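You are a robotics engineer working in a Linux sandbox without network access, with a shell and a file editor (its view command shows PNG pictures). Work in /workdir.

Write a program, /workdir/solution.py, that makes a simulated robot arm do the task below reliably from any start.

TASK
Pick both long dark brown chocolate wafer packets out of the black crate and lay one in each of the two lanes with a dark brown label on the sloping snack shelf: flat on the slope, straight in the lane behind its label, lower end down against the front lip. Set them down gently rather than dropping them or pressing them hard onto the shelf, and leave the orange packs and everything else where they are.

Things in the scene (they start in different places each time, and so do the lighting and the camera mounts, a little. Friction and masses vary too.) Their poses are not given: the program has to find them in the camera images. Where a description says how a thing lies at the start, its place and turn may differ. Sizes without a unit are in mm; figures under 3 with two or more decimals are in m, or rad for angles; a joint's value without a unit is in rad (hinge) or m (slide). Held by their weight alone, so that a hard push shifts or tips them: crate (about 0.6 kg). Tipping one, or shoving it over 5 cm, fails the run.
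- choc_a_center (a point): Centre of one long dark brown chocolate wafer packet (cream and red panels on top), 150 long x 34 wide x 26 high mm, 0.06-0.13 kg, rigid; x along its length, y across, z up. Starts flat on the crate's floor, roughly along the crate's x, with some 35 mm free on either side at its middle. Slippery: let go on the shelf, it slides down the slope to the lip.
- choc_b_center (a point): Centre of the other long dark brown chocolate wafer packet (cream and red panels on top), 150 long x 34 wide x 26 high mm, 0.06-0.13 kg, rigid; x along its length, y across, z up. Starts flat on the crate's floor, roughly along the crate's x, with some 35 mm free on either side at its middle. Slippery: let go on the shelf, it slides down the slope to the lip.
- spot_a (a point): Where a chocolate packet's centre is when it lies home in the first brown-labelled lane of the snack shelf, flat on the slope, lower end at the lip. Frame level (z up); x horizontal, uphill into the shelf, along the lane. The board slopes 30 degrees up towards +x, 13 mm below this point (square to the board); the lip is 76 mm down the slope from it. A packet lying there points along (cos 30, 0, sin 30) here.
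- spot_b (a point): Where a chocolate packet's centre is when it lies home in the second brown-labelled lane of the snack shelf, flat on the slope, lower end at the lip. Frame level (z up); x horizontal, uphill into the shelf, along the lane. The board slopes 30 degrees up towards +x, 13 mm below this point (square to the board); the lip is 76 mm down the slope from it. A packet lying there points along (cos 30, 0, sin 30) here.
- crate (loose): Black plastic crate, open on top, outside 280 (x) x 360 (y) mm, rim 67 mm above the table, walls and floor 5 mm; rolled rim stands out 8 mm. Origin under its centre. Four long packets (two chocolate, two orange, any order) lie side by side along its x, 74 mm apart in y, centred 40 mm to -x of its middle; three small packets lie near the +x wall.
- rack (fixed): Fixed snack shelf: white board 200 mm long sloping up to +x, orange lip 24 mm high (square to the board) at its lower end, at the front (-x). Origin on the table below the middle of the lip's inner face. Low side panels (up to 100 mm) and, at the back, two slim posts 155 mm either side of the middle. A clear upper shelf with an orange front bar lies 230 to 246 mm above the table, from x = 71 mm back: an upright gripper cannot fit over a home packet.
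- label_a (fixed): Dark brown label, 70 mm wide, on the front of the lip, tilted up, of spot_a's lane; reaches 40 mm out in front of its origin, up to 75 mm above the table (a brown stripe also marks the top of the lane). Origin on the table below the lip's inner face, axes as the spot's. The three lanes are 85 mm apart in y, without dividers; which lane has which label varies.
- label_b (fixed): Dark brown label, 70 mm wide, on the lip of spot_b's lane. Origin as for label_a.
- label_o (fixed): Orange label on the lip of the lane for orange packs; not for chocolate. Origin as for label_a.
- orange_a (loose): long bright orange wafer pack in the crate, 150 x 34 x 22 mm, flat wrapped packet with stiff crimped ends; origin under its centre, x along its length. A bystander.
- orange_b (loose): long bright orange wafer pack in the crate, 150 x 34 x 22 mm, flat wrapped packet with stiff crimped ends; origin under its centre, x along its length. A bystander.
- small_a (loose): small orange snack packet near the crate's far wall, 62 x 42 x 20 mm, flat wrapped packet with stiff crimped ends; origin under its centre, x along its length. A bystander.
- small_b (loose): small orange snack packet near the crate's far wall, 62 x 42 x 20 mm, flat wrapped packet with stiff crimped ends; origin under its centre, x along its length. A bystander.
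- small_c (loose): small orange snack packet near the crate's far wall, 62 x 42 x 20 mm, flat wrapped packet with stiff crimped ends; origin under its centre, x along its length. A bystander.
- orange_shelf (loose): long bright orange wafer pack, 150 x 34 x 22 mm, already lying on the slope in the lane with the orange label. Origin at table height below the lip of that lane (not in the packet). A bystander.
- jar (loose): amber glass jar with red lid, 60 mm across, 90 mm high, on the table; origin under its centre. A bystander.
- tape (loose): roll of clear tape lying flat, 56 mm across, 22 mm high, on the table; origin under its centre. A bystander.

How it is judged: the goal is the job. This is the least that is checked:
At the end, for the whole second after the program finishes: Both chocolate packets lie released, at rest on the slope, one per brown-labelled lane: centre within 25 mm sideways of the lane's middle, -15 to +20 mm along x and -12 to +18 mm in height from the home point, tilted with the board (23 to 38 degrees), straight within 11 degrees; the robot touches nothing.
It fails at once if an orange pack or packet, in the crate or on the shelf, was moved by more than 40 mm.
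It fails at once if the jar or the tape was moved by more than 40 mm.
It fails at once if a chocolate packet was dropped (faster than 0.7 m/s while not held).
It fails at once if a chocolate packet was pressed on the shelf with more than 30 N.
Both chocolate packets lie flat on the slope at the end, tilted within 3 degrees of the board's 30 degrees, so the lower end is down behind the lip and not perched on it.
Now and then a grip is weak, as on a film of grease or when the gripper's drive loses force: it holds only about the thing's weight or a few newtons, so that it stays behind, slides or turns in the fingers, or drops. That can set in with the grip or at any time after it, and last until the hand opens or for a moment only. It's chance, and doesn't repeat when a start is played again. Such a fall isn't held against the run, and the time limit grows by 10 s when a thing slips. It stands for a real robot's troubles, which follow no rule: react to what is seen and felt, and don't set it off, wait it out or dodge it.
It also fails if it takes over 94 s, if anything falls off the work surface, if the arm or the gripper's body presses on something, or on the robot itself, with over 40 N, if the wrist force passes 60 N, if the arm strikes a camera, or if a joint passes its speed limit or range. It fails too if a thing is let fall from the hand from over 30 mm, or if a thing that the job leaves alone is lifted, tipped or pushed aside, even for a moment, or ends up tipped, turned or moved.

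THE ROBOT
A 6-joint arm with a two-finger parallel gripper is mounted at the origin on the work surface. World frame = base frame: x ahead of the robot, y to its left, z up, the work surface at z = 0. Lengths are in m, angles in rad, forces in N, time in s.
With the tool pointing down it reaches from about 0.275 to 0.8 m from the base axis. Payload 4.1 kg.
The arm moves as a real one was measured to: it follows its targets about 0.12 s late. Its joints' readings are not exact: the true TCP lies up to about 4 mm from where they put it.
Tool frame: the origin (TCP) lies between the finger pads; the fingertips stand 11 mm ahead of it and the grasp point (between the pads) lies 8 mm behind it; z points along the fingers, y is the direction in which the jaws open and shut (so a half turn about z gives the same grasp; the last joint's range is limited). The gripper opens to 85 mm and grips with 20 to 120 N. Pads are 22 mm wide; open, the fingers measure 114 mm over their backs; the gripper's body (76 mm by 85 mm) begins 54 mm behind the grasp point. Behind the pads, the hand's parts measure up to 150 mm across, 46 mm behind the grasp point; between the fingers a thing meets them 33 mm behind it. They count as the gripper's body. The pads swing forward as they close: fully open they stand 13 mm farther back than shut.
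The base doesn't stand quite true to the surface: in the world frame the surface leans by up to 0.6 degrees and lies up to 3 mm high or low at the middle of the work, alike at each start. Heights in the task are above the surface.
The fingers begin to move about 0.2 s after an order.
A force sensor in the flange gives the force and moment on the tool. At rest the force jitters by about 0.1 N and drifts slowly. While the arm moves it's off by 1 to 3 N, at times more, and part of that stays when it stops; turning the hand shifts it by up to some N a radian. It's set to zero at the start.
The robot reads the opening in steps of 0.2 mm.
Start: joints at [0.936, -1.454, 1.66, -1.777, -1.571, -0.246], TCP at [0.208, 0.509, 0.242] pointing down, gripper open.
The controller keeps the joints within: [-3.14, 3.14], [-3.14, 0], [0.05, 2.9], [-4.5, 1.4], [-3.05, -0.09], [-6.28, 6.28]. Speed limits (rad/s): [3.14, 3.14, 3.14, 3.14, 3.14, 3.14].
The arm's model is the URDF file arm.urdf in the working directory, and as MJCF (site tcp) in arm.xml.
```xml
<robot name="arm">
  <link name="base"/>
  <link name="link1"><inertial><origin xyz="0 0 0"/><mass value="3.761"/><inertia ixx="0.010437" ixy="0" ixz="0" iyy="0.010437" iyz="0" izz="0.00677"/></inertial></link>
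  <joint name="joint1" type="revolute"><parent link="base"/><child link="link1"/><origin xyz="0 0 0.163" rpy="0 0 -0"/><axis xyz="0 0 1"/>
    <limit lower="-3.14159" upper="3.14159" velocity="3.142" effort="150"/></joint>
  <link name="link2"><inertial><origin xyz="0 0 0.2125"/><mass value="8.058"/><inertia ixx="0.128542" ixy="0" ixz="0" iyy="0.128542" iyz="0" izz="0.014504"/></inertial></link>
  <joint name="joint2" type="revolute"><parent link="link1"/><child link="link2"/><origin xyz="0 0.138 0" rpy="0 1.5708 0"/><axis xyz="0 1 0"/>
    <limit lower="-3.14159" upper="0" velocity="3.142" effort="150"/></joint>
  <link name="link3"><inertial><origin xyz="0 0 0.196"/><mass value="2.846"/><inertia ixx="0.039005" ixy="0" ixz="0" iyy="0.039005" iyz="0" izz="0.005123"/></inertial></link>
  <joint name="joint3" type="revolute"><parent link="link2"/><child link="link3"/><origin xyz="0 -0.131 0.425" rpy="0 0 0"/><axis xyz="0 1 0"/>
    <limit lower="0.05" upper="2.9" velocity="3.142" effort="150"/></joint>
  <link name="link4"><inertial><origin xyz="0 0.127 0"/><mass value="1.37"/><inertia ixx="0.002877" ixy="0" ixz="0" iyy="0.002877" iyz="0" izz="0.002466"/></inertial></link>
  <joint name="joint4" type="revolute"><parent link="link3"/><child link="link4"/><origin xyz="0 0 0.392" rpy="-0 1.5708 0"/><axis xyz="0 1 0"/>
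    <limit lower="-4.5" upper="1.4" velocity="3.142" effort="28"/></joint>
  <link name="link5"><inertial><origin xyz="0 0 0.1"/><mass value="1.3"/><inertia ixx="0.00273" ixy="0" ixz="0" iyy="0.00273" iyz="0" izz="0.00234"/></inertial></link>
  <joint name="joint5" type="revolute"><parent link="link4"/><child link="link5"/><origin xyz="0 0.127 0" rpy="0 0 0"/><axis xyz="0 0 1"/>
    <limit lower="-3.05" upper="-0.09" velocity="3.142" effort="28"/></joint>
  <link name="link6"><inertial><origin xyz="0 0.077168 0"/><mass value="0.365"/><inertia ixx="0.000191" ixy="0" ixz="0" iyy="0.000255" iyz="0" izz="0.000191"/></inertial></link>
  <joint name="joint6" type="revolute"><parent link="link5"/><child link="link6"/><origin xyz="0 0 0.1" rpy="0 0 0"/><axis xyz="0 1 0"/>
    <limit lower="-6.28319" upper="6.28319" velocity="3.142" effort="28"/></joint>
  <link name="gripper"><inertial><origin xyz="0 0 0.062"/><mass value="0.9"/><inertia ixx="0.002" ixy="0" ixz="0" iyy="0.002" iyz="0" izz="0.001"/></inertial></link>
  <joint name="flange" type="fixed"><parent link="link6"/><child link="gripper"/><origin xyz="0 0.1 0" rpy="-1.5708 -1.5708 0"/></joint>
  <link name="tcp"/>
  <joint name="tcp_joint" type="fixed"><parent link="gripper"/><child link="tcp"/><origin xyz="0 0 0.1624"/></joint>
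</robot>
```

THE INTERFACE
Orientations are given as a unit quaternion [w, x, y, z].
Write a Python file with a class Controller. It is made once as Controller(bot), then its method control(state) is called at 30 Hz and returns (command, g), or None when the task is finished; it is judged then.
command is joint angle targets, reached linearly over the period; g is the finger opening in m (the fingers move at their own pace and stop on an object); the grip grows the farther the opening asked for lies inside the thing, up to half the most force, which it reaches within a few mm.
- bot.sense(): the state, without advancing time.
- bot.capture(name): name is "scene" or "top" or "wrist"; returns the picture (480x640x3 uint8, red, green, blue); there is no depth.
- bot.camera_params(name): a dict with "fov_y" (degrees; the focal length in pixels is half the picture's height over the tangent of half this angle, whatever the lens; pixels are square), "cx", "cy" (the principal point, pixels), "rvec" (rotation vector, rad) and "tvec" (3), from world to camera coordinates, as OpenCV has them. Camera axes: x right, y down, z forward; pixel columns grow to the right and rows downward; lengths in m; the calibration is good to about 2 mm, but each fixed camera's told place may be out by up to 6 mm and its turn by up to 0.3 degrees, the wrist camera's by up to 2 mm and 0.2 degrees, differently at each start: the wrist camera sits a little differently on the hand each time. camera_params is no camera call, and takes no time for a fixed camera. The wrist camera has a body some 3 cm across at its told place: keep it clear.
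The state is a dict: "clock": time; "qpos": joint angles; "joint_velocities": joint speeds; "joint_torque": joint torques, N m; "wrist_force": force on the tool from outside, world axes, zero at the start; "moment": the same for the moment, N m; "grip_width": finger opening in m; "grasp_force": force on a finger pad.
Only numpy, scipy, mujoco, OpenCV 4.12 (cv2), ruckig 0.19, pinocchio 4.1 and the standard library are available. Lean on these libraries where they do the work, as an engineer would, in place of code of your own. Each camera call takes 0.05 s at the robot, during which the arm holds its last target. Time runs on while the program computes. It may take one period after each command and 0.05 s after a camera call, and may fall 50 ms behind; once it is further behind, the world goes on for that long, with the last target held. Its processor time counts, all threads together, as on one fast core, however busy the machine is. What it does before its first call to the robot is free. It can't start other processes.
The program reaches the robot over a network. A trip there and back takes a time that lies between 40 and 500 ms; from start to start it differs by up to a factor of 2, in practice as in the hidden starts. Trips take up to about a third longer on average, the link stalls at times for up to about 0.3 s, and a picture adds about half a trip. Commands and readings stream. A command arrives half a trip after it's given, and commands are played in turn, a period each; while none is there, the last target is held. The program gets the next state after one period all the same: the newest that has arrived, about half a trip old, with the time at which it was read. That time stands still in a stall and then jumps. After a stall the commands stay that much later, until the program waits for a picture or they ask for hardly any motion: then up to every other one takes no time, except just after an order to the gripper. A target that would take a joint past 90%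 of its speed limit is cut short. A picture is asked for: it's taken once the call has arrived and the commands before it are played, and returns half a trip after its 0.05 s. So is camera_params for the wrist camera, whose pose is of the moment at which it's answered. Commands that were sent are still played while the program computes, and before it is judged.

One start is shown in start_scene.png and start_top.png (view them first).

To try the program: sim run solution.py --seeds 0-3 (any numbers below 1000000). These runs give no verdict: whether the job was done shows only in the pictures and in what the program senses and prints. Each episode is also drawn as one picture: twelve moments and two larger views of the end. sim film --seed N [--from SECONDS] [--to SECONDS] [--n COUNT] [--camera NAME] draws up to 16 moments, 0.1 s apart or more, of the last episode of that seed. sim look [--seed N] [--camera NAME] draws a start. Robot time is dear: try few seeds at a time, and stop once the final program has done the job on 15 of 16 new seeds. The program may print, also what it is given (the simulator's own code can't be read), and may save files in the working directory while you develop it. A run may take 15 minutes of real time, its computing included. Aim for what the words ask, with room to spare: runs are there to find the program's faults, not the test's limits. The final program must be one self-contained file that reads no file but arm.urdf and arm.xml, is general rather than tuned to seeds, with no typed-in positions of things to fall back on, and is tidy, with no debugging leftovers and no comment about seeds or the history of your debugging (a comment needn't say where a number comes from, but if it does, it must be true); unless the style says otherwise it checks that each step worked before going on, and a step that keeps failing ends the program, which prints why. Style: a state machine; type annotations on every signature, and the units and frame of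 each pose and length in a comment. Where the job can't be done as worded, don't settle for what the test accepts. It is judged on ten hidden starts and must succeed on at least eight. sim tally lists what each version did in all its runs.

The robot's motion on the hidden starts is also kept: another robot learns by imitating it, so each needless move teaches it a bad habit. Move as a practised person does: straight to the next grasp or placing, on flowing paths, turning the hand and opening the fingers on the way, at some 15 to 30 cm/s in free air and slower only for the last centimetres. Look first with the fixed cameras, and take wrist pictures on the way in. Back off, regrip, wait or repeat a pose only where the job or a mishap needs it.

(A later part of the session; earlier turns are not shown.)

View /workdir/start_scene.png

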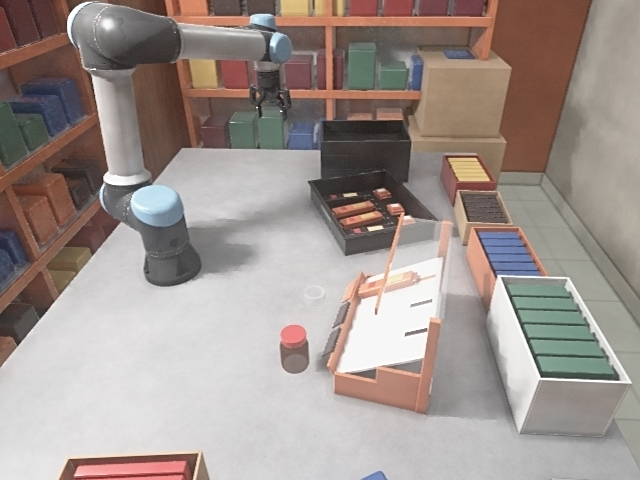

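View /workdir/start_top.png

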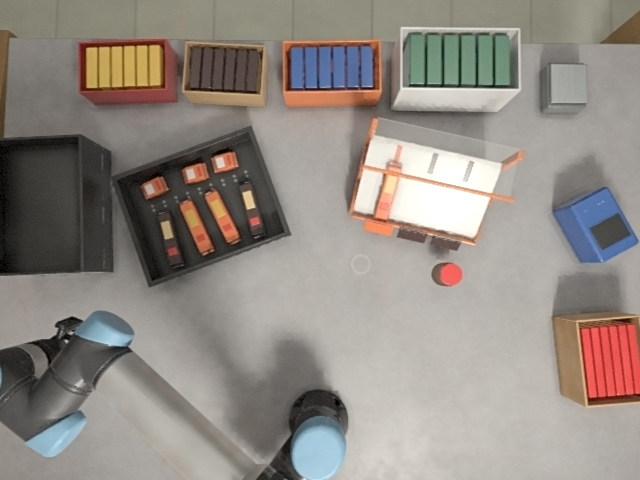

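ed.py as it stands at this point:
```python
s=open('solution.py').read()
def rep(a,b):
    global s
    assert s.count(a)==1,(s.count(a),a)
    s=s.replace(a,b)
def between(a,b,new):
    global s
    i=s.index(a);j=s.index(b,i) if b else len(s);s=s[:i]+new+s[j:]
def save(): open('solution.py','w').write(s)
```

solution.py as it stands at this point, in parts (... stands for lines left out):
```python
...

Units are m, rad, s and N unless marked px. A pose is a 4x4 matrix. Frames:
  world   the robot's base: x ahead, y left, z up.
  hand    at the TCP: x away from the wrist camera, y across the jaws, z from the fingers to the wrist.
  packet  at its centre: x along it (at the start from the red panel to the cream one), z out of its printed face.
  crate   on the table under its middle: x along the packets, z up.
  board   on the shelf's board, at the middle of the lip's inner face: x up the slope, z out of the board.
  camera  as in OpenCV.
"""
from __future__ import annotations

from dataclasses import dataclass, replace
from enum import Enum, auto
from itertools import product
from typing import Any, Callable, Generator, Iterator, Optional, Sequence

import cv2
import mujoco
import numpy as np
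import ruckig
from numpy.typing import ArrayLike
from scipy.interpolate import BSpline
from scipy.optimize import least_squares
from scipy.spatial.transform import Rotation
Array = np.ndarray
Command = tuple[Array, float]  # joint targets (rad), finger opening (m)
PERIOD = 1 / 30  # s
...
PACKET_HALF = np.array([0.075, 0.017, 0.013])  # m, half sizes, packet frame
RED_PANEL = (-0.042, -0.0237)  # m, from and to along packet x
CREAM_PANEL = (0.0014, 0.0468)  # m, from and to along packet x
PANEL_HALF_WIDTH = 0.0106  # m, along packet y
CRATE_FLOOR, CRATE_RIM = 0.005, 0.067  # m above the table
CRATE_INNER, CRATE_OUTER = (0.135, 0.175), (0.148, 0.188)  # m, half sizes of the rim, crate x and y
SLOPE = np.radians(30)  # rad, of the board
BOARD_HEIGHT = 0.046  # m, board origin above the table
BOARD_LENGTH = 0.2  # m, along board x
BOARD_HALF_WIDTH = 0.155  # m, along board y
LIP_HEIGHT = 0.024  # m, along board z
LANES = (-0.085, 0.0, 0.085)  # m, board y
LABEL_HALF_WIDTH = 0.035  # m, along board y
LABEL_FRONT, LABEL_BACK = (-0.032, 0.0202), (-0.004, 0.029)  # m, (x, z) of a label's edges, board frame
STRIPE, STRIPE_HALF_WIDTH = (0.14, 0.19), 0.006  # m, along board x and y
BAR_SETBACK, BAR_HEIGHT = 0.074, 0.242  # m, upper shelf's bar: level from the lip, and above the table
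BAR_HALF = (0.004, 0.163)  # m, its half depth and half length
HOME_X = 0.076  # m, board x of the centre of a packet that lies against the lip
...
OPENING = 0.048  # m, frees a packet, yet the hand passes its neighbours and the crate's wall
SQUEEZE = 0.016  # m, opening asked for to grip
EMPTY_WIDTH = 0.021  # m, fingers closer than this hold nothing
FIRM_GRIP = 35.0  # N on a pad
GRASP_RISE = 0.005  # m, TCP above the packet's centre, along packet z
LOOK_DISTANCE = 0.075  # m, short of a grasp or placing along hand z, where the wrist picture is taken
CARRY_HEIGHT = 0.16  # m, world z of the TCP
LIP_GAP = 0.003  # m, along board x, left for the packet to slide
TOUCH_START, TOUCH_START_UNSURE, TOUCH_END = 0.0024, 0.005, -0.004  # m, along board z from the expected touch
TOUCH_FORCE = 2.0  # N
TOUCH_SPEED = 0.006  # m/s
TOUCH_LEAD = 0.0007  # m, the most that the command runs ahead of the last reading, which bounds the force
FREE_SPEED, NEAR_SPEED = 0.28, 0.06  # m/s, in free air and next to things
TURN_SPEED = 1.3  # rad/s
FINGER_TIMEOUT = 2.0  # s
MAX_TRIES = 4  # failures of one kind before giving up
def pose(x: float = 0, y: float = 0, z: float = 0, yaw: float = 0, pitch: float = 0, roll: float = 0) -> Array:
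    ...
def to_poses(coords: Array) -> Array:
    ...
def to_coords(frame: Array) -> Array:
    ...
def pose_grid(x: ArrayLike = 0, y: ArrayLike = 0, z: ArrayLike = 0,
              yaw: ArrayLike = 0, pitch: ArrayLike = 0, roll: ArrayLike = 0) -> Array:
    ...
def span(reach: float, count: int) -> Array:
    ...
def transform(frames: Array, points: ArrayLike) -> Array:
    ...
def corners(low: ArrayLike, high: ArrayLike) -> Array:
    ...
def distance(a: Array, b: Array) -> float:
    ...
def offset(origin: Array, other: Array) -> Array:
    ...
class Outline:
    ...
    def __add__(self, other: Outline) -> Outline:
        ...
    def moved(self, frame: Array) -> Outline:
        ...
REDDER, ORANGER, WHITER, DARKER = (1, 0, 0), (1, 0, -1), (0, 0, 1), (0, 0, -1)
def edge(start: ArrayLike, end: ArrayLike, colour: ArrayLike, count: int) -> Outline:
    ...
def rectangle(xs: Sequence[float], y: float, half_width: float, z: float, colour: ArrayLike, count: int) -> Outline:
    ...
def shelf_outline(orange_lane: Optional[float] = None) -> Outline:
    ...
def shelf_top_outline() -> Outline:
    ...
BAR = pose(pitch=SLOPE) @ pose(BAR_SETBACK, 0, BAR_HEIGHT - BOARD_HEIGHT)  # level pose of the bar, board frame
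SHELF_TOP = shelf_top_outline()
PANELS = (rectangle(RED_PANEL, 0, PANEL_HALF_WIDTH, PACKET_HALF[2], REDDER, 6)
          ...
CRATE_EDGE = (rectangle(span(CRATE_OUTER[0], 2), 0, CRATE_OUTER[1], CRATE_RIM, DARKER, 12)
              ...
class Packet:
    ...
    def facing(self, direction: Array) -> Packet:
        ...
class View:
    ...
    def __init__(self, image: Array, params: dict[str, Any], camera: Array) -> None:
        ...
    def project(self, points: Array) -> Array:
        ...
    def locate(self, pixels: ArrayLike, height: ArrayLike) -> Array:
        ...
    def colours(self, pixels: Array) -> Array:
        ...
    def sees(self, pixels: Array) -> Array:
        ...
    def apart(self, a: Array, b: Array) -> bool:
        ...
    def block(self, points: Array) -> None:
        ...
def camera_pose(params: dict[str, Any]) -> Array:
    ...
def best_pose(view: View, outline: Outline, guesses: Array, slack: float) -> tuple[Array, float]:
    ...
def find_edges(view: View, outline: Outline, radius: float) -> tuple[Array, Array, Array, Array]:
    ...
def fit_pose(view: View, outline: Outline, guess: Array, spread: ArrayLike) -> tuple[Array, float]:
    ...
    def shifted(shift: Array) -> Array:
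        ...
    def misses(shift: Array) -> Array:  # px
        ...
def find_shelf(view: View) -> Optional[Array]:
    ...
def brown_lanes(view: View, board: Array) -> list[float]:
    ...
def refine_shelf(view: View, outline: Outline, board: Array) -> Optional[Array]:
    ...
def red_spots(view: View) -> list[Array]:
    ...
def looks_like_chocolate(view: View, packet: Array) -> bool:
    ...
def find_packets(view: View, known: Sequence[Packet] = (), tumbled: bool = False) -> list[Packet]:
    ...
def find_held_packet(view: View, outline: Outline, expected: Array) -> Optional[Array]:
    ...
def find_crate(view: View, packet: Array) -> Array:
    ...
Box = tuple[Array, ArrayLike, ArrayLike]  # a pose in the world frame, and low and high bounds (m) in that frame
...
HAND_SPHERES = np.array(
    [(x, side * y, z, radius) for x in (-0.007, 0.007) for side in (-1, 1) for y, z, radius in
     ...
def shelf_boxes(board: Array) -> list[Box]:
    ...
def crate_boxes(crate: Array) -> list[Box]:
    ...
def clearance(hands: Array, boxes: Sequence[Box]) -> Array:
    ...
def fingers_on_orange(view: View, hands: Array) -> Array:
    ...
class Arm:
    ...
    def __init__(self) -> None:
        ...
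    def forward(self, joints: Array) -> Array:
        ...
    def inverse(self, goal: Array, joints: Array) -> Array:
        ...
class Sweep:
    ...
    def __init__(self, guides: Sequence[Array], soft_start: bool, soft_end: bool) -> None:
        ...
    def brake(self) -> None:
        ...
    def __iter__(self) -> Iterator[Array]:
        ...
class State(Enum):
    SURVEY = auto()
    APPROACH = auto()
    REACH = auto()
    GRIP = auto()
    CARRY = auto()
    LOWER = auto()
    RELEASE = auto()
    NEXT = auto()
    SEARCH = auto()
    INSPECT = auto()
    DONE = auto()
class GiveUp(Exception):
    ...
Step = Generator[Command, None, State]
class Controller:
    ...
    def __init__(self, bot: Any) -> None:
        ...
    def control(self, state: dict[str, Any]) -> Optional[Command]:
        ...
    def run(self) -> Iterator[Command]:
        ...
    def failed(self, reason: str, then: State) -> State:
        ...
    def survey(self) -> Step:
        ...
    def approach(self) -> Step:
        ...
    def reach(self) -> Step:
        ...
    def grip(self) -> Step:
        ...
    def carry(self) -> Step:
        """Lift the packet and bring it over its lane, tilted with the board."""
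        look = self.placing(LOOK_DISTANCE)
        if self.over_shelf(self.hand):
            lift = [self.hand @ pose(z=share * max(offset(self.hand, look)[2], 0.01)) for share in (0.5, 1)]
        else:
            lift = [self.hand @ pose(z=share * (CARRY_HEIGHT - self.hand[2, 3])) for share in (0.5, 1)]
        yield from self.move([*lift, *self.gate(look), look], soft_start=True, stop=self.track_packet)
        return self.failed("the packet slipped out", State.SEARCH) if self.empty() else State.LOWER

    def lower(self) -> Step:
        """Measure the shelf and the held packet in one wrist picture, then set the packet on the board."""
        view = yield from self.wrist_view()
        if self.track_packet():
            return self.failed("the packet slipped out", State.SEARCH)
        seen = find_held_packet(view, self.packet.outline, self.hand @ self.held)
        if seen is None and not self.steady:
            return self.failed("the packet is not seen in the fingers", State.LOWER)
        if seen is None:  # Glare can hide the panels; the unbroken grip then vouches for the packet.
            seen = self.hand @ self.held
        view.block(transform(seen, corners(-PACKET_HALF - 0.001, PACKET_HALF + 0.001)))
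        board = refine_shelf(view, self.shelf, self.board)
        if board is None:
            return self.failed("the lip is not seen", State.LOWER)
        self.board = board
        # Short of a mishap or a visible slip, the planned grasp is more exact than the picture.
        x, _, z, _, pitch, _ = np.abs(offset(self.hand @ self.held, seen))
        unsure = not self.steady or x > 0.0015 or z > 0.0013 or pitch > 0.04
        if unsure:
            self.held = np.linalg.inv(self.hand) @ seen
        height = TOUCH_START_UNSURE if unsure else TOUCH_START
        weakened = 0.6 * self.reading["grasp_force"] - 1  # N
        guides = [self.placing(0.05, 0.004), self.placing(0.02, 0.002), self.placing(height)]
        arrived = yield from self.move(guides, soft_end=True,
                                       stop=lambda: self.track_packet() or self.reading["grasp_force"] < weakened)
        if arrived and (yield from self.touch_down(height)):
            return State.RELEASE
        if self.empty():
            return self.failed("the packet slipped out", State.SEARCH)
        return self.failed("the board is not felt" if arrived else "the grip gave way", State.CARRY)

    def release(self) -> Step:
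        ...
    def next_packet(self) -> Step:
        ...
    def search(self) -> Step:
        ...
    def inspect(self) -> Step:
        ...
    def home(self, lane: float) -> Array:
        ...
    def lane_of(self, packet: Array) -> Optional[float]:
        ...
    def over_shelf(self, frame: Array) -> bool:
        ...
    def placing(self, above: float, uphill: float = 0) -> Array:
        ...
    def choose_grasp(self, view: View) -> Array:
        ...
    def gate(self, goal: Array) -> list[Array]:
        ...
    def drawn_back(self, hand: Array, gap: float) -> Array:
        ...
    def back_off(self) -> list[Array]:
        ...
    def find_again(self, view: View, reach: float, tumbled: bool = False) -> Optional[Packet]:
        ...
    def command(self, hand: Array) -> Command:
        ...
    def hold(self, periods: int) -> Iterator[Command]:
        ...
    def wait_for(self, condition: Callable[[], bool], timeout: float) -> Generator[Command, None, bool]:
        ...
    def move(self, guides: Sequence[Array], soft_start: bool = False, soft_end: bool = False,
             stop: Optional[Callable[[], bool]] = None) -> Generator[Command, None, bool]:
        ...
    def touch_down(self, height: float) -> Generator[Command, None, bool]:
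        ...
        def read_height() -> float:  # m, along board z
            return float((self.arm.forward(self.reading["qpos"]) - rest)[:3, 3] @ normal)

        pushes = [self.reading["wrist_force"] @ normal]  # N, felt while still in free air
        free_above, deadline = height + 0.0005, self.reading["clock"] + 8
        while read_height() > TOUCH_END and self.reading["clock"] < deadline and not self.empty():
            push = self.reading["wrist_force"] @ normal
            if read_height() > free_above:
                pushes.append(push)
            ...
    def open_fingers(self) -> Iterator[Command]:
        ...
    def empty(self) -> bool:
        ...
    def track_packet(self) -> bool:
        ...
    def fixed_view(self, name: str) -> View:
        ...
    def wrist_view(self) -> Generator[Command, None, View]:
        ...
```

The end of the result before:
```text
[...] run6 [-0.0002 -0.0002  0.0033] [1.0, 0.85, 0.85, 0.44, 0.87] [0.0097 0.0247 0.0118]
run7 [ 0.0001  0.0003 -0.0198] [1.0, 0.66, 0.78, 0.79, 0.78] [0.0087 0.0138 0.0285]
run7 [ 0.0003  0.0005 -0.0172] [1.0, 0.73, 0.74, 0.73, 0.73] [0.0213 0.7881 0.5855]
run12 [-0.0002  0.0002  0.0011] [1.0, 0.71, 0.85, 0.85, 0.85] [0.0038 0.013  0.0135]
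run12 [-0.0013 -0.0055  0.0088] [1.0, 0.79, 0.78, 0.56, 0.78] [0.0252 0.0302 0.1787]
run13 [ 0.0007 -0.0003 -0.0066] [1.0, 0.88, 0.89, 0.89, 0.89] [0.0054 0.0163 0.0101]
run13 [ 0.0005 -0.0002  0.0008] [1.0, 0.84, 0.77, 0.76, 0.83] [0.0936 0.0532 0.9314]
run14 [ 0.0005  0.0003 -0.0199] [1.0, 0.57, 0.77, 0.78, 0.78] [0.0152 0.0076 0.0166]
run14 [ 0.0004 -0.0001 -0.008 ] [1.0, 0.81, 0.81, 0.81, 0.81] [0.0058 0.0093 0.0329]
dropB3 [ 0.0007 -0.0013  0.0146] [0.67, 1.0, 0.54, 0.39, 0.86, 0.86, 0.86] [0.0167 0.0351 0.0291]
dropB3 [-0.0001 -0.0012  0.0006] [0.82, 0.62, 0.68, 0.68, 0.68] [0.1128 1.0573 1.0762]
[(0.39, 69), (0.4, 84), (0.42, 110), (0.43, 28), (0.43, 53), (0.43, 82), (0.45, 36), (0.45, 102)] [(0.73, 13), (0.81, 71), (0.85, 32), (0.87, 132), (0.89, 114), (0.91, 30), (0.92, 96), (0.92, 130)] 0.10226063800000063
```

```bash
cd /workdir; python - <<'E'
from ed import *
rep("x > 0.0015 or z > 0.0013 or pitch > 0.04","x > 0.0018 or z > 0.0016 or pitch > 0.05")
rep("= 0.0024, 0.005,","= 0.0025, 0.006,")
rep("max(offset(self.hand, look)[2], 0.01)","max(offset(self.hand, look)[2], 0)")
rep("""            if read_height() > free_above:
""","""            if read_height() > free_above and push - pushes[0] < 3 * TOUCH_FORCE:
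""")
rep("""  camera  as in OpenCV.
""","""  camera  as in OpenCV.

States: SURVEY, then for each packet APPROACH, REACH, GRIP, CARRY, LOWER, RELEASE and NEXT.
A packet that goes astray leads through SEARCH and INSPECT back to REACH.
The hand grips with its camera towards the robot and leans back with the slope, which keeps both clear of
the upper shelf.
""")
save()
E
awk 'length>120{print FILENAME": "FNR}' solution.py; cat solution.py
```

```text
solution.py: 451
solution.py: 728
"""Restock two chocolate wafer packets from the crate into the brown lanes of the snack shelf.

Units are m, rad, s and N unless marked px. A pose is a 4x4 matrix. Frames:
  world   the robot's base: x ahead, y left, z up.
  hand    at the TCP: x away from the wrist camera, y across the jaws, z from the fingers to the wrist.
  packet  at its centre: x along it (at the start from the red panel to the cream one), z out of its printed face.
  crate   on the table under its middle: x along the packets, z up.
  board   on the shelf's board, at the middle of the lip's inner face: x up the slope, z out of the board.
  camera  as in OpenCV.

States: SURVEY, then for each packet APPROACH, REACH, GRIP, CARRY, LOWER, RELEASE and NEXT.
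A packet that goes astray leads through SEARCH and INSPECT back to REACH.
The hand grips with its camera towards the robot and leans back with the slope, which keeps both clear of
the upper shelf.
"""
from __future__ import annotations

from dataclasses import dataclass, replace
from enum import Enum, auto
from itertools import product
from typing import Any, Callable, Generator, Iterator, Optional, Sequence

import cv2
import mujoco
import numpy as np
import ruckig
from numpy.typing import ArrayLike
from scipy.interpolate import BSpline
from scipy.optimize import least_squares
from scipy.spatial.transform import Rotation

Array = np.ndarray
Command = tuple[Array, float]  # joint targets (rad), finger opening (m)

PERIOD = 1 / 30  # s

# The things.
PACKET_HALF = np.array([0.075, 0.017, 0.013])  # m, half sizes, packet frame
RED_PANEL = (-0.042, -0.0237)  # m, from and to along packet x
CREAM_PANEL = (0.0014, 0.0468)  # m, from and to along packet x
PANEL_HALF_WIDTH = 0.0106  # m, along packet y
CRATE_FLOOR, CRATE_RIM = 0.005, 0.067  # m above the table
CRATE_INNER, CRATE_OUTER = (0.135, 0.175), (0.148, 0.188)  # m, half sizes of the rim, crate x and y
SLOPE = np.radians(30)  # rad, of the board
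BOARD_HEIGHT = 0.046  # m, board origin above the table
BOARD_LENGTH = 0.2  # m, along board x
BOARD_HALF_WIDTH = 0.155  # m, along board y
LIP_HEIGHT = 0.024  # m, along board z
LANES = (-0.085, 0.0, 0.085)  # m, board y
LABEL_HALF_WIDTH = 0.035  # m, along board y
LABEL_FRONT, LABEL_BACK = (-0.032, 0.0202), (-0.004, 0.029)  # m, (x, z) of a label's edges, board frame
STRIPE, STRIPE_HALF_WIDTH = (0.14, 0.19), 0.006  # m, along board x and y
BAR_SETBACK, BAR_HEIGHT = 0.074, 0.242  # m, upper shelf's bar: level from the lip, and above the table
BAR_HALF = (0.004, 0.163)  # m, its half depth and half length
HOME_X = 0.076  # m, board x of the centre of a packet that lies against the lip

# The job.
OPENING = 0.048  # m, frees a packet, yet the hand passes its neighbours and the crate's wall
SQUEEZE = 0.016  # m, opening asked for to grip
EMPTY_WIDTH = 0.021  # m, fingers closer than this hold nothing
FIRM_GRIP = 35.0  # N on a pad
GRASP_RISE = 0.005  # m, TCP above the packet's centre, along packet z
LOOK_DISTANCE = 0.075  # m, short of a grasp or placing along hand z, where the wrist picture is taken
CARRY_HEIGHT = 0.16  # m, world z of the TCP
LIP_GAP = 0.003  # m, along board x, left for the packet to slide
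TOUCH_START, TOUCH_START_UNSURE, TOUCH_END = 0.0025, 0.006, -0.004  # m, along board z from the expected touch
TOUCH_FORCE = 2.0  # N
TOUCH_SPEED = 0.006  # m/s
TOUCH_LEAD = 0.0007  # m, the most that the command runs ahead of the last reading, which bounds the force
FREE_SPEED, NEAR_SPEED = 0.28, 0.06  # m/s, in free air and next to things
TURN_SPEED = 1.3  # rad/s
FINGER_TIMEOUT = 2.0  # s
MAX_TRIES = 4  # failures of one kind before giving up


# ---------------------------------------------------------------- geometry

def pose(x: float = 0, y: float = 0, z: float = 0, yaw: float = 0, pitch: float = 0, roll: float = 0) -> Array:
    """Pose from a place (m) and ZYX Euler angles (rad) in the parent frame."""
    return to_poses(np.array([x, y, z, yaw, pitch, roll], float))


def to_poses(coords: Array) -> Array:
    """Poses from rows of (x, y, z, yaw, pitch, roll), m and rad, in the parent frame."""
    poses = np.tile(np.eye(4), coords.shape[:-1] + (1, 1))
    poses[..., :3, :3] = Rotation.from_euler("ZYX", coords[..., 3:]).as_matrix()
    poses[..., :3, 3] = coords[..., :3]
    return poses


def to_coords(frame: Array) -> Array:
    """The inverse of to_poses, for one pose."""
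    return np.r_[frame[:3, 3], Rotation.from_matrix(frame[:3, :3]).as_euler("ZYX")]


def pose_grid(x: ArrayLike = 0, y: ArrayLike = 0, z: ArrayLike = 0,
              yaw: ArrayLike = 0, pitch: ArrayLike = 0, roll: ArrayLike = 0) -> Array:
    """Poses for all combinations of the values (m, rad, parent frame)."""
    return to_poses(np.stack(np.meshgrid(x, y, z, yaw, pitch, roll), -1).reshape(-1, 6).astype(float))


def span(reach: float, count: int) -> Array:
    return np.linspace(-reach, reach, count)


def transform(frames: Array, points: ArrayLike) -> Array:
    """Points (n x 3, m) of a frame, or of each of a stack of frames, in the parent frame."""
    return np.asarray(points) @ np.swapaxes(frames[..., :3, :3], -1, -2) + frames[..., None, :3, 3]


def corners(low: ArrayLike, high: ArrayLike) -> Array:
    """The corners of a box, in the frame and unit of its bounds."""
    return np.array(list(product(*zip(low, high))))


def distance(a: Array, b: Array) -> float:
    """Distance (m) between two poses in the same frame."""
    return float(np.linalg.norm(a[:3, 3] - b[:3, 3]))


def offset(origin: Array, other: Array) -> Array:
    """(x, y, z, yaw, pitch, roll), m and rad, of `other` in the frame of `origin`; both are in the same frame."""
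    return to_coords(np.linalg.inv(origin) @ other)


# ---------------------------------------------------------------- vision

@dataclass
class Outline:
    """Samples along the edges seen on a thing, in the thing's frame."""
    points: Array  # m
    along: Array  # unit vectors along the edge
    inward: Array  # unit vectors across the edge, into the patch that it bounds
    colour: Array  # RGB weights under which the patch outshines what is next to it

    def __add__(self, other: Outline) -> Outline:
        return Outline(np.r_[self.points, other.points], np.r_[self.along, other.along],
                       np.r_[self.inward, other.inward], np.r_[self.colour, other.colour])

    def moved(self, frame: Array) -> Outline:
        turn = frame[:3, :3].T
        return Outline(transform(frame, self.points), self.along @ turn, self.inward @ turn, self.colour)


REDDER, ORANGER, WHITER, DARKER = (1, 0, 0), (1, 0, -1), (0, 0, 1), (0, 0, -1)


def edge(start: ArrayLike, end: ArrayLike, colour: ArrayLike, count: int) -> Outline:
    """A straight edge (m, the thing's frame) whose patch lies to its left, seen from +z."""
    along = np.subtract(end, start) / np.linalg.norm(np.subtract(end, start))
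    rows = (np.tile(row, (count, 1)) for row in (along, np.cross([0, 0, 1], along), colour))
    return Outline(np.linspace(start, end, count + 2)[1:-1], *rows)


def rectangle(xs: Sequence[float], y: float, half_width: float, z: float, colour: ArrayLike, count: int) -> Outline:
    """The edges of a patch that runs from xs[0] to xs[1] (m, the thing's frame)."""
    a, b = (xs[0], y - half_width, z), (xs[1], y - half_width, z)
    c, d = (xs[1], y + half_width, z), (xs[0], y + half_width, z)
    return edge(a, b, colour, count) + edge(b, c, colour, count) + edge(c, d, colour, count) + edge(d, a, colour, count)


def shelf_outline(orange_lane: Optional[float] = None) -> Outline:
    """The board's sides, the lip, the labels and the stripes (board frame); the orange lane's board y (m) if known."""
    w = BOARD_HALF_WIDTH
    outline = (edge((0, -w, 0), (BOARD_LENGTH, -w, 0), WHITER, 20) + edge((BOARD_LENGTH, w, 0), (0, w, 0), WHITER, 20)
               + edge((0.001, -w, LIP_HEIGHT), (0.001, w, LIP_HEIGHT), DARKER, 30))
    for lane in LANES:
        left, right = lane + LABEL_HALF_WIDTH, lane - LABEL_HALF_WIDTH
        rim = [(x, y, z) for (x, z), y in
               ((LABEL_BACK, left), (LABEL_FRONT, left), (LABEL_FRONT, right), (LABEL_BACK, right))]
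        for start, end in zip(rim, rim[1:]):
            outline += edge(start, end, ORANGER, 14) if lane == orange_lane else edge(start, end, DARKER, 8)
        if lane != orange_lane:
            outline += rectangle(STRIPE, lane, STRIPE_HALF_WIDTH, 0, DARKER, 3)
    return outline


def shelf_top_outline() -> Outline:
    """What the top camera sees of the shelf (board frame): also the board's top, the side panels and the bar."""
    w, (x, y) = BOARD_HALF_WIDTH, BAR_HALF
    panels = edge((0, w, 0), (0.1, w, 0), ORANGER, 12) + edge((0.1, -w, 0), (0, -w, 0), ORANGER, 12)
    bar = edge((x, -y, 0), (x, y, 0), ORANGER, 25) + edge((-x, y, 0), (-x, -y, 0), ORANGER, 25)
    return shelf_outline() + edge((BOARD_LENGTH, -w, 0), (BOARD_LENGTH, w, 0), WHITER, 20) + panels + bar.moved(BAR)


BAR = pose(pitch=SLOPE) @ pose(BAR_SETBACK, 0, BAR_HEIGHT - BOARD_HEIGHT)  # level pose of the bar, board frame
SHELF_TOP = shelf_top_outline()
PANELS = (rectangle(RED_PANEL, 0, PANEL_HALF_WIDTH, PACKET_HALF[2], REDDER, 6)
          + rectangle(CREAM_PANEL, 0, PANEL_HALF_WIDTH, PACKET_HALF[2], REDDER, 6))

CRATE_EDGE = (rectangle(span(CRATE_OUTER[0], 2), 0, CRATE_OUTER[1], CRATE_RIM, DARKER, 12)
              + rectangle(span(CRATE_INNER[0], 2), 0, CRATE_INNER[1], CRATE_RIM, DARKER, 8))


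@dataclass
class Packet:
    """A chocolate packet as it lies."""
    pose: Array  # world frame
    outline: Outline  # of its panels, packet frame

    def facing(self, direction: Array) -> Packet:
        """The same packet with the x of its frame nearer to this direction (world frame)."""
        turn = pose(yaw=0 if self.pose[:3, 0] @ direction > 0 else np.pi)
        return Packet(self.pose @ turn, self.outline.moved(turn))


class View:
    """A picture with its camera; `camera` is the camera's pose in the world frame."""

    def __init__(self, image: Array, params: dict[str, Any], camera: Array) -> None:
        self.image = cv2.GaussianBlur(image.astype(np.float32), (0, 0), 0.8)
        self.focal = image.shape[0] / 2 / np.tan(np.radians(params["fov_y"]) / 2)  # px
        self.centre = np.array([params["cx"], params["cy"]])  # px
        self.camera = camera
        self.clear = np.zeros(image.shape[:2], np.uint8)  # 1 where nothing is known to block the sight
        self.clear[4:-4, 4:-4] = 1

    def project(self, points: Array) -> Array:
        """Pixels of points (m, world frame)."""
        local = (points - self.camera[:3, 3]) @ self.camera[:3, :3]
        return local[..., :2] / np.maximum(local[..., 2:], 0.01) * self.focal + self.centre

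    def locate(self, pixels: ArrayLike, height: ArrayLike) -> Array:
        """Points (m, world frame) seen at these pixels, given their world z (m)."""
        flat = (np.asarray(pixels) - self.centre) / self.focal
        rays = np.concatenate([flat, np.ones_like(flat[..., :1])], -1) @ self.camera[:3, :3].T
        return self.camera[:3, 3] + rays * ((height - self.camera[2, 3]) / rays[..., 2])[..., None]

    def colours(self, pixels: Array) -> Array:
        """RGB at a two-dimensional array of pixels."""
        return cv2.remap(self.image, pixels.astype(np.float32), None, cv2.INTER_LINEAR, borderMode=cv2.BORDER_REPLICATE)

    def sees(self, pixels: Array) -> Array:
        index = np.clip(pixels, 0, np.array(self.clear.shape[::-1]) - 1).astype(int)
        return self.clear[index[..., 1], index[..., 0]] > 0

    def apart(self, a: Array, b: Array) -> bool:
        """Whether packets at these poses (world frame) are in different places in the picture."""
        first, second = self.project(np.array([a[:3, 3], b[:3, 3]]))
        return bool(np.linalg.norm(first - second) * distance(a, self.camera) / self.focal > 0.022)

    def block(self, points: Array) -> None:
        """Ignore what lies behind the convex body with these corners (m, world frame)."""
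        cv2.fillConvexPoly(self.clear, cv2.convexHull(self.project(points).astype(np.int32)), 0)


def camera_pose(params: dict[str, Any]) -> Array:
    """The camera's told pose in the world frame."""
    extrinsic = np.eye(4)
    extrinsic[:3, :3] = Rotation.from_rotvec(np.array(params["rvec"])).as_matrix()
    extrinsic[:3, 3] = params["tvec"]
    return np.linalg.inv(extrinsic)


def best_pose(view: View, outline: Outline, guesses: Array, slack: float) -> tuple[Array, float]:
    """The guess (world frame) whose edges, give or take `slack` (m), show the right contrast best; its score, to 1."""
    inner = view.project(transform(guesses, outline.points + slack * outline.inward))
    outer = view.project(transform(guesses, outline.points - slack * outline.inward))
    contrast = np.einsum("gpc,pc->gp", view.colours(inner) - view.colours(outer), outline.colour)
    scores = (np.tanh(contrast / 30) * view.sees(inner)).mean(1)
    return guesses[scores.argmax()], float(scores.max())


def find_edges(view: View, outline: Outline, radius: float) -> tuple[Array, Array, Array, Array]:
    """The strongest colour step within `radius` (px) across each sample of an outline in the world frame.

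    Returns the steps' pixels, the edges' normals in the picture, which samples have a step and which are in sight.
    """
    pixels = view.project(outline.points)
    along = view.project(outline.points + 0.001 * outline.along) - pixels
    normals = along[:, ::-1] * (1, -1) / (np.linalg.norm(along, axis=1, keepdims=True) + 1e-9)
    offsets = np.arange(-radius - 1, radius + 1.1, 0.2)  # px
    profile = view.colours(pixels[:, None] + normals[:, None] * offsets[:, None])
    steps = np.linalg.norm(profile[:, 8:] - profile[:, :-8], axis=2)
    steps = cv2.GaussianBlur(steps, (7, 1), 2)
    peak = steps.argmax(1)
    in_sight = view.sees(pixels)
    found = in_sight & (steps.max(1) > 10) & (peak > 0) & (peak < steps.shape[1] - 1)
    return pixels + normals * offsets[4:-4][peak, None], normals, found, in_sight


def fit_pose(view: View, outline: Outline, guess: Array, spread: ArrayLike) -> tuple[Array, float]:
    """Snap a guessed pose (world frame) to the picture's edges; also gives the share of edges in sight that agree.

    `spread` is how far the guess may be out along (m) and about (rad) its own x, y and z.
    """
    def shifted(shift: Array) -> Array:
        change = np.eye(4)
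        change[:3, 3], turn = np.split(shift * spread, 2)
        change[:3, :3] = cv2.Rodrigues(turn)[0]
        return guess @ change

    def misses(shift: Array) -> Array:  # px
        return ((view.project(transform(shifted(shift), outline.points)) - targets) * normals).sum(1)[found]

    best = np.zeros(6)
    scale = view.focal / distance(guess, view.camera)  # px/m
    for radius in np.maximum(np.array([0.003, 0.002, 0.001, 0.0005]) * scale, 1.5):  # px
        targets, normals, found, in_sight = find_edges(view, outline.moved(shifted(best)), radius)
< truncated lines 302-641 >
..., _ = to_coords(self.held)
            self.held = pose(x, 0, z, pitch=pitch)  # The pads centre the packet and square it to themselves.
            return State.CARRY
        yield from self.open_fingers()
        if missed:
            return self.failed("the fingers closed on nothing", State.SEARCH)
        return self.failed("the grip is weak", State.GRIP)

    def carry(self) -> Step:
        """Lift the packet and bring it over its lane, tilted with the board."""
        look = self.placing(LOOK_DISTANCE)
        if self.over_shelf(self.hand):
            lift = [self.hand @ pose(z=share * max(offset(self.hand, look)[2], 0)) for share in (0.5, 1)]
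        else:
            lift = [self.hand @ pose(z=share * (CARRY_HEIGHT - self.hand[2, 3])) for share in (0.5, 1)]
        yield from self.move([*lift, *self.gate(look), look], soft_start=True, stop=self.track_packet)
        return self.failed("the packet slipped out", State.SEARCH) if self.empty() else State.LOWER

    def lower(self) -> Step:
        """Measure the shelf and the held packet in one wrist picture, then set the packet on the board."""
        view = yield from self.wrist_view()
        if self.track_packet():
            return self.failed("the packet slipped out", State.SEARCH)
        seen = find_held_packet(view, self.packet.outline, self.hand @ self.held)
        if seen is None and not self.steady:
            return self.failed("the packet is not seen in the fingers", State.LOWER)
        if seen is None:  # Glare can hide the panels; the unbroken grip then vouches for the packet.
            seen = self.hand @ self.held
        view.block(transform(seen, corners(-PACKET_HALF - 0.001, PACKET_HALF + 0.001)))
        board = refine_shelf(view, self.shelf, self.board)
        if board is None:
            return self.failed("the lip is not seen", State.LOWER)
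        self.board = board
        # Short of a mishap or a visible slip, the planned grasp is more exact than the picture.
        x, _, z, _, pitch, _ = np.abs(offset(self.hand @ self.held, seen))
        unsure = not self.steady or x > 0.0018 or z > 0.0016 or pitch > 0.05
        if unsure:
            self.held = np.linalg.inv(self.hand) @ seen
        height = TOUCH_START_UNSURE if unsure else TOUCH_START
        weakened = 0.6 * self.reading["grasp_force"] - 1  # N
        guides = [self.placing(0.05, 0.004), self.placing(0.02, 0.002), self.placing(height)]
        arrived = yield from self.move(guides, soft_end=True,
                                       stop=lambda: self.track_packet() or self.reading["grasp_force"] < weakened)
        if arrived and (yield from self.touch_down(height)):
            return State.RELEASE
        if self.empty():
            return self.failed("the packet slipped out", State.SEARCH)
        return self.failed("the board is not felt" if arrived else "the grip gave way", State.CARRY)

    def release(self) -> Step:
        """Let go, and see that the packet has settled against the lip."""
        yield from self.open_fingers()
        view = yield from self.wrist_view()
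        seen, agreement = fit_pose(view, self.packet.outline, self.home(self.lanes[0]),
                                   (0.005, 0.005, 0.003, 0.005, 0.02, 0.05))
        self.packet = replace(self.packet, pose=seen)
        if agreement < 0.6 or self.lane_of(seen) is None:
            return self.failed("the packet is not seen home", State.SEARCH)
        return State.NEXT

    def next_packet(self) -> Step:
        """Tick off the filled lane and leave it, for the next packet if there is one."""
        self.lanes.remove(self.lane_of(self.packet.pose))
        self.laid.append(self.packet)
        self.failures.clear()
        if not self.waiting:
            yield from self.move(self.back_off(), soft_start=True)
            return State.DONE
        self.way_out, self.packet = self.back_off(), self.waiting.pop()
        return State.APPROACH

    # The states that follow a mishap.

    def search(self) -> Step:
        """Find roughly where a stray packet has got to; if it is hidden, rise and draw back for a wider view."""
        self.opening = OPENING
        yield from self.move(self.back_off(), soft_start=True)
        packet = (self.find_again((yield from self.wrist_view()), 0.4, tumbled=True)
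                  or self.find_again(self.fixed_view("top"), 0.4) or self.find_again(self.fixed_view("scene"), 0.4))
        if packet is not None:
            self.packet = packet
            return State.INSPECT
        again = self.failed("the stray packet is not seen face up", State.SEARCH)
        vantage = pose(*self.packet.pose[:2, 3], max(self.hand[2, 3], CARRY_HEIGHT) + 0.04, to_coords(self.board)[3])
        vantage = self.drawn_back(vantage, vantage[2, 3] - 0.14)
        yield from self.move([*self.gate(vantage), vantage])
        return again

    def inspect(self) -> Step:
        """Measure a stray packet from above and, unless it has fallen home, choose a grasp that touches nothing else."""
        if self.over_shelf(self.packet.pose):
            look = self.home(offset(self.board, self.packet.pose)[1]) @ pose(z=GRASP_RISE + LOOK_DISTANCE)
        else:
            x, y, z, yaw, _, _ = to_coords(self.packet.pose)
            look = self.drawn_back(pose(x, y, np.clip(z + 0.1, 0.12, CARRY_HEIGHT), yaw), 0.01)
        yield from self.move([*self.gate(look), look])
        view = yield from self.wrist_view()
        packet = self.find_again(view, 0.08, tumbled=True)
        if packet is None:
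            return self.failed("the stray packet is not seen from above", State.SEARCH)
        self.packet = packet
        board = refine_shelf(view, self.shelf, self.board) if self.over_shelf(packet.pose) else None
        if board is not None:
            self.board = board
            if self.lane_of(packet.pose) is not None:
                return State.NEXT
        self.held, self.steady = self.choose_grasp(view), False
        return State.REACH

    # Where things go.

    def home(self, lane: float) -> Array:
        """Pose (world frame) of the packet lying home at this board y (m)."""
        return self.board @ pose(HOME_X, lane, PACKET_HALF[2])

    def lane_of(self, packet: Array) -> Optional[float]:
        """Board y (m) of the unfilled lane in which a packet at this pose (world frame) lies home."""
        limits = (0.006, 0.014, 0.006, 0.11, 0.05, 0.2)  # m and rad, in the order of offset()
        return next((lane for lane in self.lanes if (np.abs(offset(self.home(lane), packet)) < limits).all()), None)

    def over_shelf(self, frame: Array) -> bool:
        """Whether a pose (world frame) is above the board or its labels."""
        x, y = offset(self.board @ pose(pitch=SLOPE), frame)[:2]
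        return bool(x > -0.04 and abs(y) < BOARD_HALF_WIDTH + 0.005)

    def placing(self, above: float, uphill: float = 0) -> Array:
        """Hand pose (world frame) that holds the packet this far (m, board frame) from where it is set down.

        A packet that has turned far in the fingers is set down as flat as the room for the hand allows.
        """
        spot = self.home(self.lanes[0]) @ pose(LIP_GAP)
        for slant in sorted(span(0.4, 21), key=abs):  # rad
            hand = pose(z=PACKET_HALF[0] * abs(np.sin(slant)), pitch=slant) @ np.linalg.inv(self.held)
            if clearance(spot @ hand, shelf_boxes(self.board)) > 0 and to_coords(hand)[4] > -0.4:
                return spot @ pose(uphill, 0, above) @ hand
        raise GiveUp("the packet has turned too far in the fingers to be set down gently")

    def choose_grasp(self, view: View) -> Array:
        """The packet's pose (hand frame) for the most central and square grasp that leaves room for the hand."""
        grasps = pose_grid(x=span(0.045, 13), y=span(0.004, 3), z=(GRASP_RISE, GRASP_RISE + 0.006),
                           pitch=np.linspace(-0.36, 0.12, 5), roll=span(0.3, 5))
        hands, shelf = self.packet.pose @ grasps, shelf_boxes(self.board)
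        others = [(packet.pose, -PACKET_HALF, PACKET_HALF) for packet in self.waiting + self.laid]
        boxes = shelf + crate_boxes(self.crate) + others
        gaps = np.min([clearance(hands @ pose(z=back), boxes) for back in (0, 0.015, 0.03, 0.06, 0.09)], axis=0)  # m
        gaps = np.minimum(gaps, clearance(self.home(self.lanes[0]) @ pose(LIP_GAP, 0, 0.01) @ grasps, shelf))
        gaps = gaps.clip(None, 0.003) - 0.015 * fingers_on_orange(view, hands)
        awkward = (np.abs(grasps[:, :3, 3] - (0, 0, GRASP_RISE)) @ (0.05, 0.2, 0.15)
                   + np.abs(grasps[:, :2, 2]) @ (0.005, 0.01))  # m of gap that it takes to be worth it
        best = np.argmax(gaps - awkward)
        if gaps[best] < -0.003:
            raise GiveUp("the stray packet cannot be gripped without disturbing something else")
        return np.linalg.inv(grasps[best])

    def gate(self, goal: Array) -> list[Array]:
        """If the way to the goal enters or leaves the shelf, a pose leaning back to pass its bar by (world frame)."""
        if self.over_shelf(self.hand) == self.over_shelf(goal):
            return []
        outside = goal if self.over_shelf(self.hand) else self.hand
        level = self.board @ pose(pitch=SLOPE)
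        depth, side = offset(level, outside)[:2]  # m, behind the lip and along it
        gate = self.home(np.clip(side, -0.2, 0.2)) @ pose(-0.01, 0, LOOK_DISTANCE + 0.01)
        return [pose(*-np.clip(0.5 * depth, 0, 0.06) * level[:3, 0]) @ gate]

    def drawn_back(self, hand: Array, gap: float) -> Array:
        """This hand pose (world frame), moved out in front of the shelf until it leaves the gap (m)."""
        while clearance(hand, shelf_boxes(self.board)) < gap:
            hand = pose(*-0.01 * self.board[:2, 0]) @ hand
        return hand

    def back_off(self) -> list[Array]:
        """Hand poses (world frame) that draw the fingers straight back to looking distance; none if already there."""
        height = offset(self.board, self.hand)[2] if self.over_shelf(self.hand) else self.hand[2, 3] - CRATE_FLOOR  # m
        back = PACKET_HALF[2] + GRASP_RISE + LOOK_DISTANCE - height  # m, along hand z
        return [self.hand @ pose(z=back / 2), self.hand @ pose(z=back)] if back > 0.01 else []

    def find_again(self, view: View, reach: float, tumbled: bool = False) -> Optional[Packet]:
        """The packet being worked on, if it is seen within `reach` (m) of where it was last."""
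        for packet in find_packets(view, self.waiting + self.laid, tumbled):
            if distance(packet.pose, self.packet.pose) < reach:
                return packet.facing(self.board[:3, 0])
        return None

    # Acting and sensing.

    def command(self, hand: Array) -> Command:
        """The command for this hand pose (world frame)."""
        self.hand, self.joints = hand, self.arm.inverse(hand, self.joints)
        return self.joints, self.opening

    def hold(self, periods: int) -> Iterator[Command]:
        for _ in range(periods):
            yield self.joints, self.opening

    def wait_for(self, condition: Callable[[], bool], timeout: float) -> Generator[Command, None, bool]:
        """Hold still until the condition is met, for at most `timeout` (s); tells whether it was."""
        deadline = self.reading["clock"] + timeout
        while not condition() and self.reading["clock"] < deadline:
            yield from self.hold(1)
        return condition()

    def move(self, guides: Sequence[Array], soft_start: bool = False, soft_end: bool = False,
             stop: Optional[Callable[[], bool]] = None) -> Generator[Command, None, bool]:
        """Sweep past the guides (world frame) to the last one; False if `stop` called for braking on the way."""
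        if not guides:
            return True
        sweep = Sweep([self.hand, *self.way_out, *guides], soft_start or bool(self.way_out), soft_end)
        self.way_out, arrived = [], True
        for hand in sweep:
            yield self.command(hand)
            if stop is not None and stop():
                sweep.brake()
                arrived = False
        return arrived

    def touch_down(self, height: float) -> Generator[Command, None, bool]:
        """Creep down from this height (m, along board z); tells whether the packet may be let go."""
        rest, normal = self.placing(0), self.board[:3, 2]  # world frame

        def read_height() -> float:  # m, along board z
            return float((self.arm.forward(self.reading["qpos"]) - rest)[:3, 3] @ normal)

        pushes = [self.reading["wrist_force"] @ normal]  # N, felt while still in free air
        free_above, deadline = height + 0.0005, self.reading["clock"] + 8
        while read_height() > TOUCH_END and self.reading["clock"] < deadline and not self.empty():
            push = self.reading["wrist_force"] @ normal
            if read_height() > free_above and push - pushes[0] < 3 * TOUCH_FORCE:
                pushes.append(push)
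            elif push - np.median(pushes[-5:]) > TOUCH_FORCE:
                yield self.command(pose(*read_height() * normal) @ rest)
                return True
            height = np.clip(read_height() - TOUCH_LEAD, height - TOUCH_SPEED * PERIOD, height)
            yield self.command(pose(*height * normal) @ rest)
        # In a weak grip the packet yields to the board before its push can be felt.
        return not self.empty() and self.reading["grasp_force"] < FIRM_GRIP

    def open_fingers(self) -> Iterator[Command]:
        self.opening = OPENING
        if not (yield from self.wait_for(lambda: self.reading["grip_width"] > self.opening - 0.008, FINGER_TIMEOUT)):
            raise GiveUp("the fingers do not open")

    def empty(self) -> bool:
        return self.reading["grip_width"] < EMPTY_WIDTH

    def track_packet(self) -> bool:
        """Note where the carried packet is and how it is held; True once it has left the fingers."""
        self.steady = self.steady and self.reading["grasp_force"] > FIRM_GRIP
        if not self.empty():
            self.packet = replace(self.packet, pose=self.arm.forward(self.reading["qpos"]) @ self.held)
        return self.empty()

    def fixed_view(self, name: str) -> View:
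        params = self.bot.camera_params(name)
        return View(self.bot.capture(name), params, camera_pose(params))

    def wrist_view(self) -> Generator[Command, None, View]:
        """A wrist picture, taken once the arm has caught up, with the hand masked out."""
        yield from self.hold(3)
        image = self.bot.capture("wrist")
        self.reading = self.bot.sense()
        view = View(image, self.wrist_params, self.hand @ self.mount)
        finger = corners((-0.012, self.reading["grip_width"] / 2, -0.011), (0.012, 0.07, 0.08))  # m, hand frame
        palm = corners((-0.02, -0.05, 0.07), (0.038, 0.05, 0.1))  # m, hand frame
        for part in (finger, finger * (1, -1, 1), palm):
            view.block(transform(self.hand, part))
        return view
```

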